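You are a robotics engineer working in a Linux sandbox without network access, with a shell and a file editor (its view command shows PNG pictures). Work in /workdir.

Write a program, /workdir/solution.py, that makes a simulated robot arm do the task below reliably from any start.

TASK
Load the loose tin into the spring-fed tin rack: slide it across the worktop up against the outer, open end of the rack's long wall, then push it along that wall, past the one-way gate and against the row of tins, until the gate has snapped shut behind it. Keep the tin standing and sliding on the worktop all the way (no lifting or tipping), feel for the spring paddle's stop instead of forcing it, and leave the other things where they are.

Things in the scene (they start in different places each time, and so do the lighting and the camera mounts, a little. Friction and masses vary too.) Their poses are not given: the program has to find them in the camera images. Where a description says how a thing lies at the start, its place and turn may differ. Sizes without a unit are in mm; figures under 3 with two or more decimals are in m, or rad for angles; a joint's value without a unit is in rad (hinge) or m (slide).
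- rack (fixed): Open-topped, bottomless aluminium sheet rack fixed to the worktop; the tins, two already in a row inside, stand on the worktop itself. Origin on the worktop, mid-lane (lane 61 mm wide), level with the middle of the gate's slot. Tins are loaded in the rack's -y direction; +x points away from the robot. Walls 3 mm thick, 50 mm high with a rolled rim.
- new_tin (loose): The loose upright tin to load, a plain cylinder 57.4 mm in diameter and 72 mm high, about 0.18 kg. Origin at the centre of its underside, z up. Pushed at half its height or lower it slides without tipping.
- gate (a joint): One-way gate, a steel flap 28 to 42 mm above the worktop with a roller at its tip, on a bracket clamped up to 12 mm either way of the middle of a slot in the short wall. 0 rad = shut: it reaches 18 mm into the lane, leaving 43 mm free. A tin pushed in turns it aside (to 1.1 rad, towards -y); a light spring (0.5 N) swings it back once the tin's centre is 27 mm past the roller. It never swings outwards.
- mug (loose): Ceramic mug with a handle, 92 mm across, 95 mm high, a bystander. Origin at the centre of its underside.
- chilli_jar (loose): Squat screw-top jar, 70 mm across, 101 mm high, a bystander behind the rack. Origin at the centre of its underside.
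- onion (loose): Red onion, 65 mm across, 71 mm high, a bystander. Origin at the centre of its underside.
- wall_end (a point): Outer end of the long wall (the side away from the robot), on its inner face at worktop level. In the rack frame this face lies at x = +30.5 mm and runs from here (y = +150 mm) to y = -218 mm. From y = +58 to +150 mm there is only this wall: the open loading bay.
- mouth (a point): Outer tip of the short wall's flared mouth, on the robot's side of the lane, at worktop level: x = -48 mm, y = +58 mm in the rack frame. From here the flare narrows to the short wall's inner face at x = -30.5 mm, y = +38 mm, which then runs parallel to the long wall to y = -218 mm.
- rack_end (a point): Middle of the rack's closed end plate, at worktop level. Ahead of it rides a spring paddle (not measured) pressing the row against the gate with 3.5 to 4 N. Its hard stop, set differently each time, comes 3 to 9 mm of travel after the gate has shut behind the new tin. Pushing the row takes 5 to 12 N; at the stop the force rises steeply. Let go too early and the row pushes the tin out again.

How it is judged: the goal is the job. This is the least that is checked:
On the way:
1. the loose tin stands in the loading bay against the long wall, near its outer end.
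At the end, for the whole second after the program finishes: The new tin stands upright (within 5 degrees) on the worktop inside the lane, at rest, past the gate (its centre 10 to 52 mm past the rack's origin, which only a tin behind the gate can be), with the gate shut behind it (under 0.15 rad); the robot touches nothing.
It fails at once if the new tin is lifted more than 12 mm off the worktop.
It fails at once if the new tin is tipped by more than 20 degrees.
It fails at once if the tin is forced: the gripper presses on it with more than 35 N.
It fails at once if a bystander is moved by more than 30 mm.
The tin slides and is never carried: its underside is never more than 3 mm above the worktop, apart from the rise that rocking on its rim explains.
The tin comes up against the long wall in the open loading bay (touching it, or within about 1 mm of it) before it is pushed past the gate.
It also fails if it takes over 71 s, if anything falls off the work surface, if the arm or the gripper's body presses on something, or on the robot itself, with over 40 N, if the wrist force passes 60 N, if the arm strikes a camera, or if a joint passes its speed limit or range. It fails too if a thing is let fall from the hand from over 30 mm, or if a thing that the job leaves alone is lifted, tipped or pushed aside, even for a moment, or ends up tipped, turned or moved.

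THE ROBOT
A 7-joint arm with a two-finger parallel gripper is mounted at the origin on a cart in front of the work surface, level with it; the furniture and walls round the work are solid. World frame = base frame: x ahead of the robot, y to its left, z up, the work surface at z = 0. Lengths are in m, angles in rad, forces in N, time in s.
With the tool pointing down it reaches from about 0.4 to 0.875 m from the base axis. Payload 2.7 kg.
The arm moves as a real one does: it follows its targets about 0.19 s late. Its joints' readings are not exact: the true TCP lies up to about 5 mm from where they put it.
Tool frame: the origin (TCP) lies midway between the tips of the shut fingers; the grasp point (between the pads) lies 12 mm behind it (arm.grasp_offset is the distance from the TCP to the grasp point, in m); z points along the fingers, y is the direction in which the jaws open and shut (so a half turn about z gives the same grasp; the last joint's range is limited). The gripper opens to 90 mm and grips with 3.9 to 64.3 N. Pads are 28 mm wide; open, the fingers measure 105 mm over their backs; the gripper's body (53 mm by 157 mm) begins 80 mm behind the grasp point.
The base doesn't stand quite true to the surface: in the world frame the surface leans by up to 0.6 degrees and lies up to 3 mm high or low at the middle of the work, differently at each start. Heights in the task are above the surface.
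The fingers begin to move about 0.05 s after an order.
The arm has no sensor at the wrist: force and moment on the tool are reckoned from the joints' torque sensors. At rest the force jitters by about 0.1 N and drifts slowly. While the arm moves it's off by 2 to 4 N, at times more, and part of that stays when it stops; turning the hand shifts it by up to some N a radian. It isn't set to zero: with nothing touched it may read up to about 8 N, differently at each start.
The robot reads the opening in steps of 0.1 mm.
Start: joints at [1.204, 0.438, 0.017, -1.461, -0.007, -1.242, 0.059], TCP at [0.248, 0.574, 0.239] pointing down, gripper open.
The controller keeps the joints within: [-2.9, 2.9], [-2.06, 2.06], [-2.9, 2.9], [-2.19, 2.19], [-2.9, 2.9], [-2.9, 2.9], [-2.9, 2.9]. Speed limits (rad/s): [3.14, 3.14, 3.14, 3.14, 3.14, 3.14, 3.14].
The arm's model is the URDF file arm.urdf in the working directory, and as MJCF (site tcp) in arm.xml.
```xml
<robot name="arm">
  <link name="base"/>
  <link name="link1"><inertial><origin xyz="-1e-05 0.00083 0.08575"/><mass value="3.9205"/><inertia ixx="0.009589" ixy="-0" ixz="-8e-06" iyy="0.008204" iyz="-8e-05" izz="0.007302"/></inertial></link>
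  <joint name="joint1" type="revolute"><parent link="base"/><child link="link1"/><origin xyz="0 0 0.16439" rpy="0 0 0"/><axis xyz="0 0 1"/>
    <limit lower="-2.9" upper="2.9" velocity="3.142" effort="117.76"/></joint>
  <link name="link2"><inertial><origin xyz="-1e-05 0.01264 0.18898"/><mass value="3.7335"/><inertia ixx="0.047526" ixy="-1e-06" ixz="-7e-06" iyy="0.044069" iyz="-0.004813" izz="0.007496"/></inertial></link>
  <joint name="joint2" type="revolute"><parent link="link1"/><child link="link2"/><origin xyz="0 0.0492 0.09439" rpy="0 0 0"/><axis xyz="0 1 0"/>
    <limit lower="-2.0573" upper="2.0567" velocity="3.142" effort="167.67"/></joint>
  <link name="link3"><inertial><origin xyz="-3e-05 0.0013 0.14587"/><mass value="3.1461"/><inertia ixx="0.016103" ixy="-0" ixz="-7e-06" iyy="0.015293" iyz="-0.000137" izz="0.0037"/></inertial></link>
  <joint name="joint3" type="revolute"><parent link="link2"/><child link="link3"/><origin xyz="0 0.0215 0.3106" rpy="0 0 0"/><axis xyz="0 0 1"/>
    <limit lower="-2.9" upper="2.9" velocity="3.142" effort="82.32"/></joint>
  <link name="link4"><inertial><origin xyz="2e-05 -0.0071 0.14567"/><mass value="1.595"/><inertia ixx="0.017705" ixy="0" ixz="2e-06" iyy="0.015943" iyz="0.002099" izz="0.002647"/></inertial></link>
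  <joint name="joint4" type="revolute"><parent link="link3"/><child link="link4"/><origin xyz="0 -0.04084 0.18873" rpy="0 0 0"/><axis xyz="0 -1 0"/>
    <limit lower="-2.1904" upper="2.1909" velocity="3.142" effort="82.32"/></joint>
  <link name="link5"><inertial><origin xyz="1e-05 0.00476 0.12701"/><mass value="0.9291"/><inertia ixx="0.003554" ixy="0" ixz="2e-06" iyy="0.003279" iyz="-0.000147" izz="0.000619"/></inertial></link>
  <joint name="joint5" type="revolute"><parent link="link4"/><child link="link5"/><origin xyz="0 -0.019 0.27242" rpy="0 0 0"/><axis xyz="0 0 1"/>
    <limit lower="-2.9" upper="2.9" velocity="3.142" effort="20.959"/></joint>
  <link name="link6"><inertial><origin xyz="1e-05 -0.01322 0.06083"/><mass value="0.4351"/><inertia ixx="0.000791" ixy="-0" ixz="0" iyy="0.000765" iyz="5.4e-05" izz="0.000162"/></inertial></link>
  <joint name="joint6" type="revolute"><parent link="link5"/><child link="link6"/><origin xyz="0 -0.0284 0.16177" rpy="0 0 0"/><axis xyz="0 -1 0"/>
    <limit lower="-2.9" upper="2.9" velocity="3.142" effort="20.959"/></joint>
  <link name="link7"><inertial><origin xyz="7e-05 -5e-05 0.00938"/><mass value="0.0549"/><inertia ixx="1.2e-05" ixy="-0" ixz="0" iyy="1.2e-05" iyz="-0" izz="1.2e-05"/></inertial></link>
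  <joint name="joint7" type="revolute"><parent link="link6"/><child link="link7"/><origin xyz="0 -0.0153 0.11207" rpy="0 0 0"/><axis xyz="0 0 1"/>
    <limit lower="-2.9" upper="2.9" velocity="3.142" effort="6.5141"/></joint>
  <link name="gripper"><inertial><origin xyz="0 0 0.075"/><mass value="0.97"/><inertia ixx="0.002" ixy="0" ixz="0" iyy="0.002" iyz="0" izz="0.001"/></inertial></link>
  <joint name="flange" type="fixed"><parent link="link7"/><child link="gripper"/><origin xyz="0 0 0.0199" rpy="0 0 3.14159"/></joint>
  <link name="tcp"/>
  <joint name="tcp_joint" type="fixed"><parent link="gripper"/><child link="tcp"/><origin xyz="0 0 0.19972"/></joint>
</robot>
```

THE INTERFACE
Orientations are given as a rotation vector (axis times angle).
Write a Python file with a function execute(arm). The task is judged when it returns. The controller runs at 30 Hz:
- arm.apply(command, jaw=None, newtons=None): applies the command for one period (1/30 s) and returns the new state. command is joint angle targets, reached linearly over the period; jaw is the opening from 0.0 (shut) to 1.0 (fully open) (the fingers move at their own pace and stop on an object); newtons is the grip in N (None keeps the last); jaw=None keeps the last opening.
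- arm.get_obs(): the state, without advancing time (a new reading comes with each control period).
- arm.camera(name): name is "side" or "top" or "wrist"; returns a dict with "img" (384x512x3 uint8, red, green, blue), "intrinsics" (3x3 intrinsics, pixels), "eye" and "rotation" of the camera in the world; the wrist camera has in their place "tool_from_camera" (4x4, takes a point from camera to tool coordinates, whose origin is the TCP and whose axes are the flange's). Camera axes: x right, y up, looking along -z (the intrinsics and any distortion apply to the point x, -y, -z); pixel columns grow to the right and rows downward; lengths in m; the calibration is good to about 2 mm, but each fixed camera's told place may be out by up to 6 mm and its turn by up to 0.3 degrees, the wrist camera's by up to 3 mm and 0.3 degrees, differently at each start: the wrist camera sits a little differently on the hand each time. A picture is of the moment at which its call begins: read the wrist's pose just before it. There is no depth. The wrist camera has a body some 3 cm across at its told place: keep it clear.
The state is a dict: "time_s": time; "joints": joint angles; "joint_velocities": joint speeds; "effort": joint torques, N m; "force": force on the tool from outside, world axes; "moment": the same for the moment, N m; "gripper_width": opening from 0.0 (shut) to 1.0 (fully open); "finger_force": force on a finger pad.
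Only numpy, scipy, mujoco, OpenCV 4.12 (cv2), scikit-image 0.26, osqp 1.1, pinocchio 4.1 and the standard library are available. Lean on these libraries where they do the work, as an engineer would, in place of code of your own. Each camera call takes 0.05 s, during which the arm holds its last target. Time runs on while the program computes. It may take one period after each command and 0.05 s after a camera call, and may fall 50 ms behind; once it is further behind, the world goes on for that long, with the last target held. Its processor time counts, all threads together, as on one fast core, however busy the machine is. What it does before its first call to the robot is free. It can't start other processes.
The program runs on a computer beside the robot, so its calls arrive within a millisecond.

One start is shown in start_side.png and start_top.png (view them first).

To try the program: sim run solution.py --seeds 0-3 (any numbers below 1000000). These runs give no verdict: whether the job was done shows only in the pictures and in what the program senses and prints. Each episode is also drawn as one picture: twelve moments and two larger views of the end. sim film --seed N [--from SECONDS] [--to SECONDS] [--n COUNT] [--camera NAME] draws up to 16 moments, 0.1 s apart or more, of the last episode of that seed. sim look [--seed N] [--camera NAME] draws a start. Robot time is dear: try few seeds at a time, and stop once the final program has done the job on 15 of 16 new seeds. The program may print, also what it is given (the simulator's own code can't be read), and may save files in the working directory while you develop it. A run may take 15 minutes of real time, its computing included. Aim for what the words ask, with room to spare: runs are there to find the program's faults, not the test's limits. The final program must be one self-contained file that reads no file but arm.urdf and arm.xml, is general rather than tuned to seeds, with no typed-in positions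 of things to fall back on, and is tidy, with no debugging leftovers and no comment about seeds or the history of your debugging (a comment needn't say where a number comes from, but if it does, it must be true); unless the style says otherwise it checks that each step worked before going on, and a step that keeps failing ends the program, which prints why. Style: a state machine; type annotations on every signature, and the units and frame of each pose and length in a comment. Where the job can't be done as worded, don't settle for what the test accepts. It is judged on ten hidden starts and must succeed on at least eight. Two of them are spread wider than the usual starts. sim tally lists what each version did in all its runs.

View /workdir/start_side.png

View /workdir/start_top.png

```bash
cd /workdir; ls -la; cat arm.xml; sim --help; sim run --help; sim look --help; sim film --help; nproc
```

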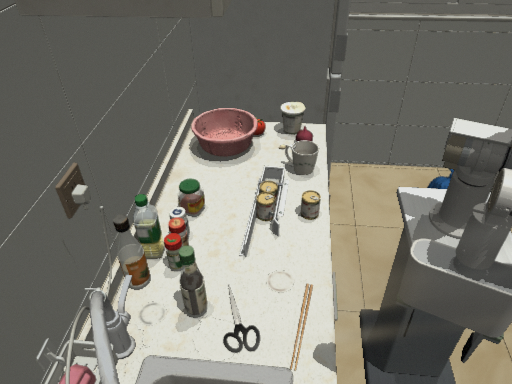

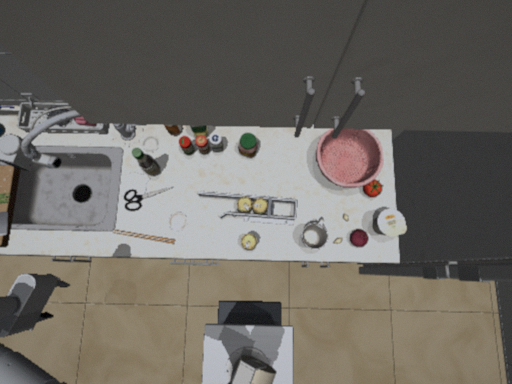

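```text
total 584
drwxr-xr-x  3 agent agent   4096 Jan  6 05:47 .
drwxr-xr-x 23 root  root    4096 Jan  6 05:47 ..
-rw-r--r--  1 agent agent   3460 Jan  1  1970 arm.urdf
-rw-r--r--  1 agent agent   2395 Jan  1  1970 arm.xml
drwxr-xr-x  2 agent agent   4096 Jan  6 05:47 pics
-rw-r--r--  1 agent agent 283779 Jan  1  1970 start_side.png
-rw-r--r--  1 agent agent 287834 Jan  1  1970 start_top.png
<mujoco model="arm">
  <compiler angle="radian" eulerseq="XYZ"/>
  <worldbody>
    <body name="link1" pos="0 0 0.16439" euler="0 0 0">
      <joint name="joint1" axis="0 0 1" range="-2.9 2.9" armature="2.75"/>
      <inertial pos="-1e-05 0.00083 0.08575" mass="3.9205" fullinertia="0.009589 0.008204 0.007302 -0 -8e-06 -8e-05"/>
      <body name="link2" pos="0 0.0492 0.09439" euler="0 0 0">
        <joint name="joint2" axis="0 1 0" range="-2.0573 2.0567" armature="4.54"/>
        <inertial pos="-1e-05 0.01264 0.18898" mass="3.7335" fullinertia="0.047526 0.044069 0.007496 -1e-06 -7e-06 -0.004813"/>
        <body name="link3" pos="0 0.0215 0.3106" euler="0 0 0">
          <joint name="joint3" axis="0 0 1" range="-2.9 2.9" armature="1.65"/>
          <inertial pos="-3e-05 0.0013 0.14587" mass="3.1461" fullinertia="0.016103 0.015293 0.0037 -0 -7e-06 -0.000137"/>
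          <body name="link4" pos="0 -0.04084 0.18873" euler="0 0 0">
            <joint name="joint4" axis="0 -1 0" range="-2.1904 2.1909" armature="1.59"/>
            <inertial pos="2e-05 -0.0071 0.14567" mass="1.595" fullinertia="0.017705 0.015943 0.002647 0 2e-06 0.002099"/>
            <body name="link5" pos="0 -0.019 0.27242" euler="0 0 0">
              <joint name="joint5" axis="0 0 1" range="-2.9 2.9" armature="0.126"/>
              <inertial pos="1e-05 0.00476 0.12701" mass="0.9291" fullinertia="0.003554 0.003279 0.000619 0 2e-06 -0.000147"/>
              <body name="link6" pos="0 -0.0284 0.16177" euler="0 0 0">
                <joint name="joint6" axis="0 -1 0" range="-2.9 2.9" armature="0.124"/>
                <inertial pos="1e-05 -0.01322 0.06083" mass="0.4351" fullinertia="0.000791 0.000765 0.000162 -0 0 5.4e-05"/>
                <body name="link7" pos="0 -0.0153 0.11207" euler="0 0 0">
                  <joint name="joint7" axis="0 0 1" range="-2.9 2.9" armature="0.0128"/>
                  <inertial pos="7e-05 -5e-05 0.00938" mass="0.0549" fullinertia="1.2e-05 1.2e-05 1.2e-05 -0 0 -0"/>
                  <body name="gripper" pos="0 0 0.0199" euler="0 0 3.14159">
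                    <inertial pos="0 0 0.075" mass="0.97" diaginertia="0.002 0.002 0.001"/>
                    <site name="tcp" pos="0 0 0.19972"/>
                  </body>
                </body>
              </body>
            </body>
          </body>
        </body>
      </body>
    </body>
  </worldbody>
</mujoco>usage: sim [-h] {run,look,film,tally} ...

positional arguments:
  {run,look,film,tally}

options:
  -h, --help            show this help message and exit
usage: sim run [-h] [--seeds SEEDS] [--film] program

positional arguments:
  program

options:
  -h, --help     show this help message and exit
  --seeds SEEDS
  --film
usage: sim look [-h] [--seed SEED] [--camera CAMERA]

options:
  -h, --help       show this help message and exit
  --seed SEED
  --camera CAMERA
usage: sim film [-h] [--seed SEED] [--from START] [--to STOP] [--n N]
                [--camera CAMERA]

options:
  -h, --help       show this help message and exit
  --seed SEED
  --from START
  --to STOP
  --n N
  --camera CAMERA
4
```

```bash
cd /workdir; for s in 1 2 3 4 5 6 7 8; do sim look --seed $s --camera top; done; sim look --seed 1 --camera wrist; ls pics; sim tally
```

```text
picture: /workdir/pics/look_1.png
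picture: /workdir/pics/look_2.png
picture: /workdir/pics/look_3.png
picture: /workdir/pics/look_4.png
picture: /workdir/pics/look_5.png
picture: /workdir/pics/look_6.png
picture: /workdir/pics/look_7.png
picture: /workdir/pics/look_8.png
picture: /workdir/pics/look_9.png
look_1.png
look_2.png
look_3.png
look_4.png
look_5.png
look_6.png
look_7.png
look_8.png
look_9.png
no runs yet
```

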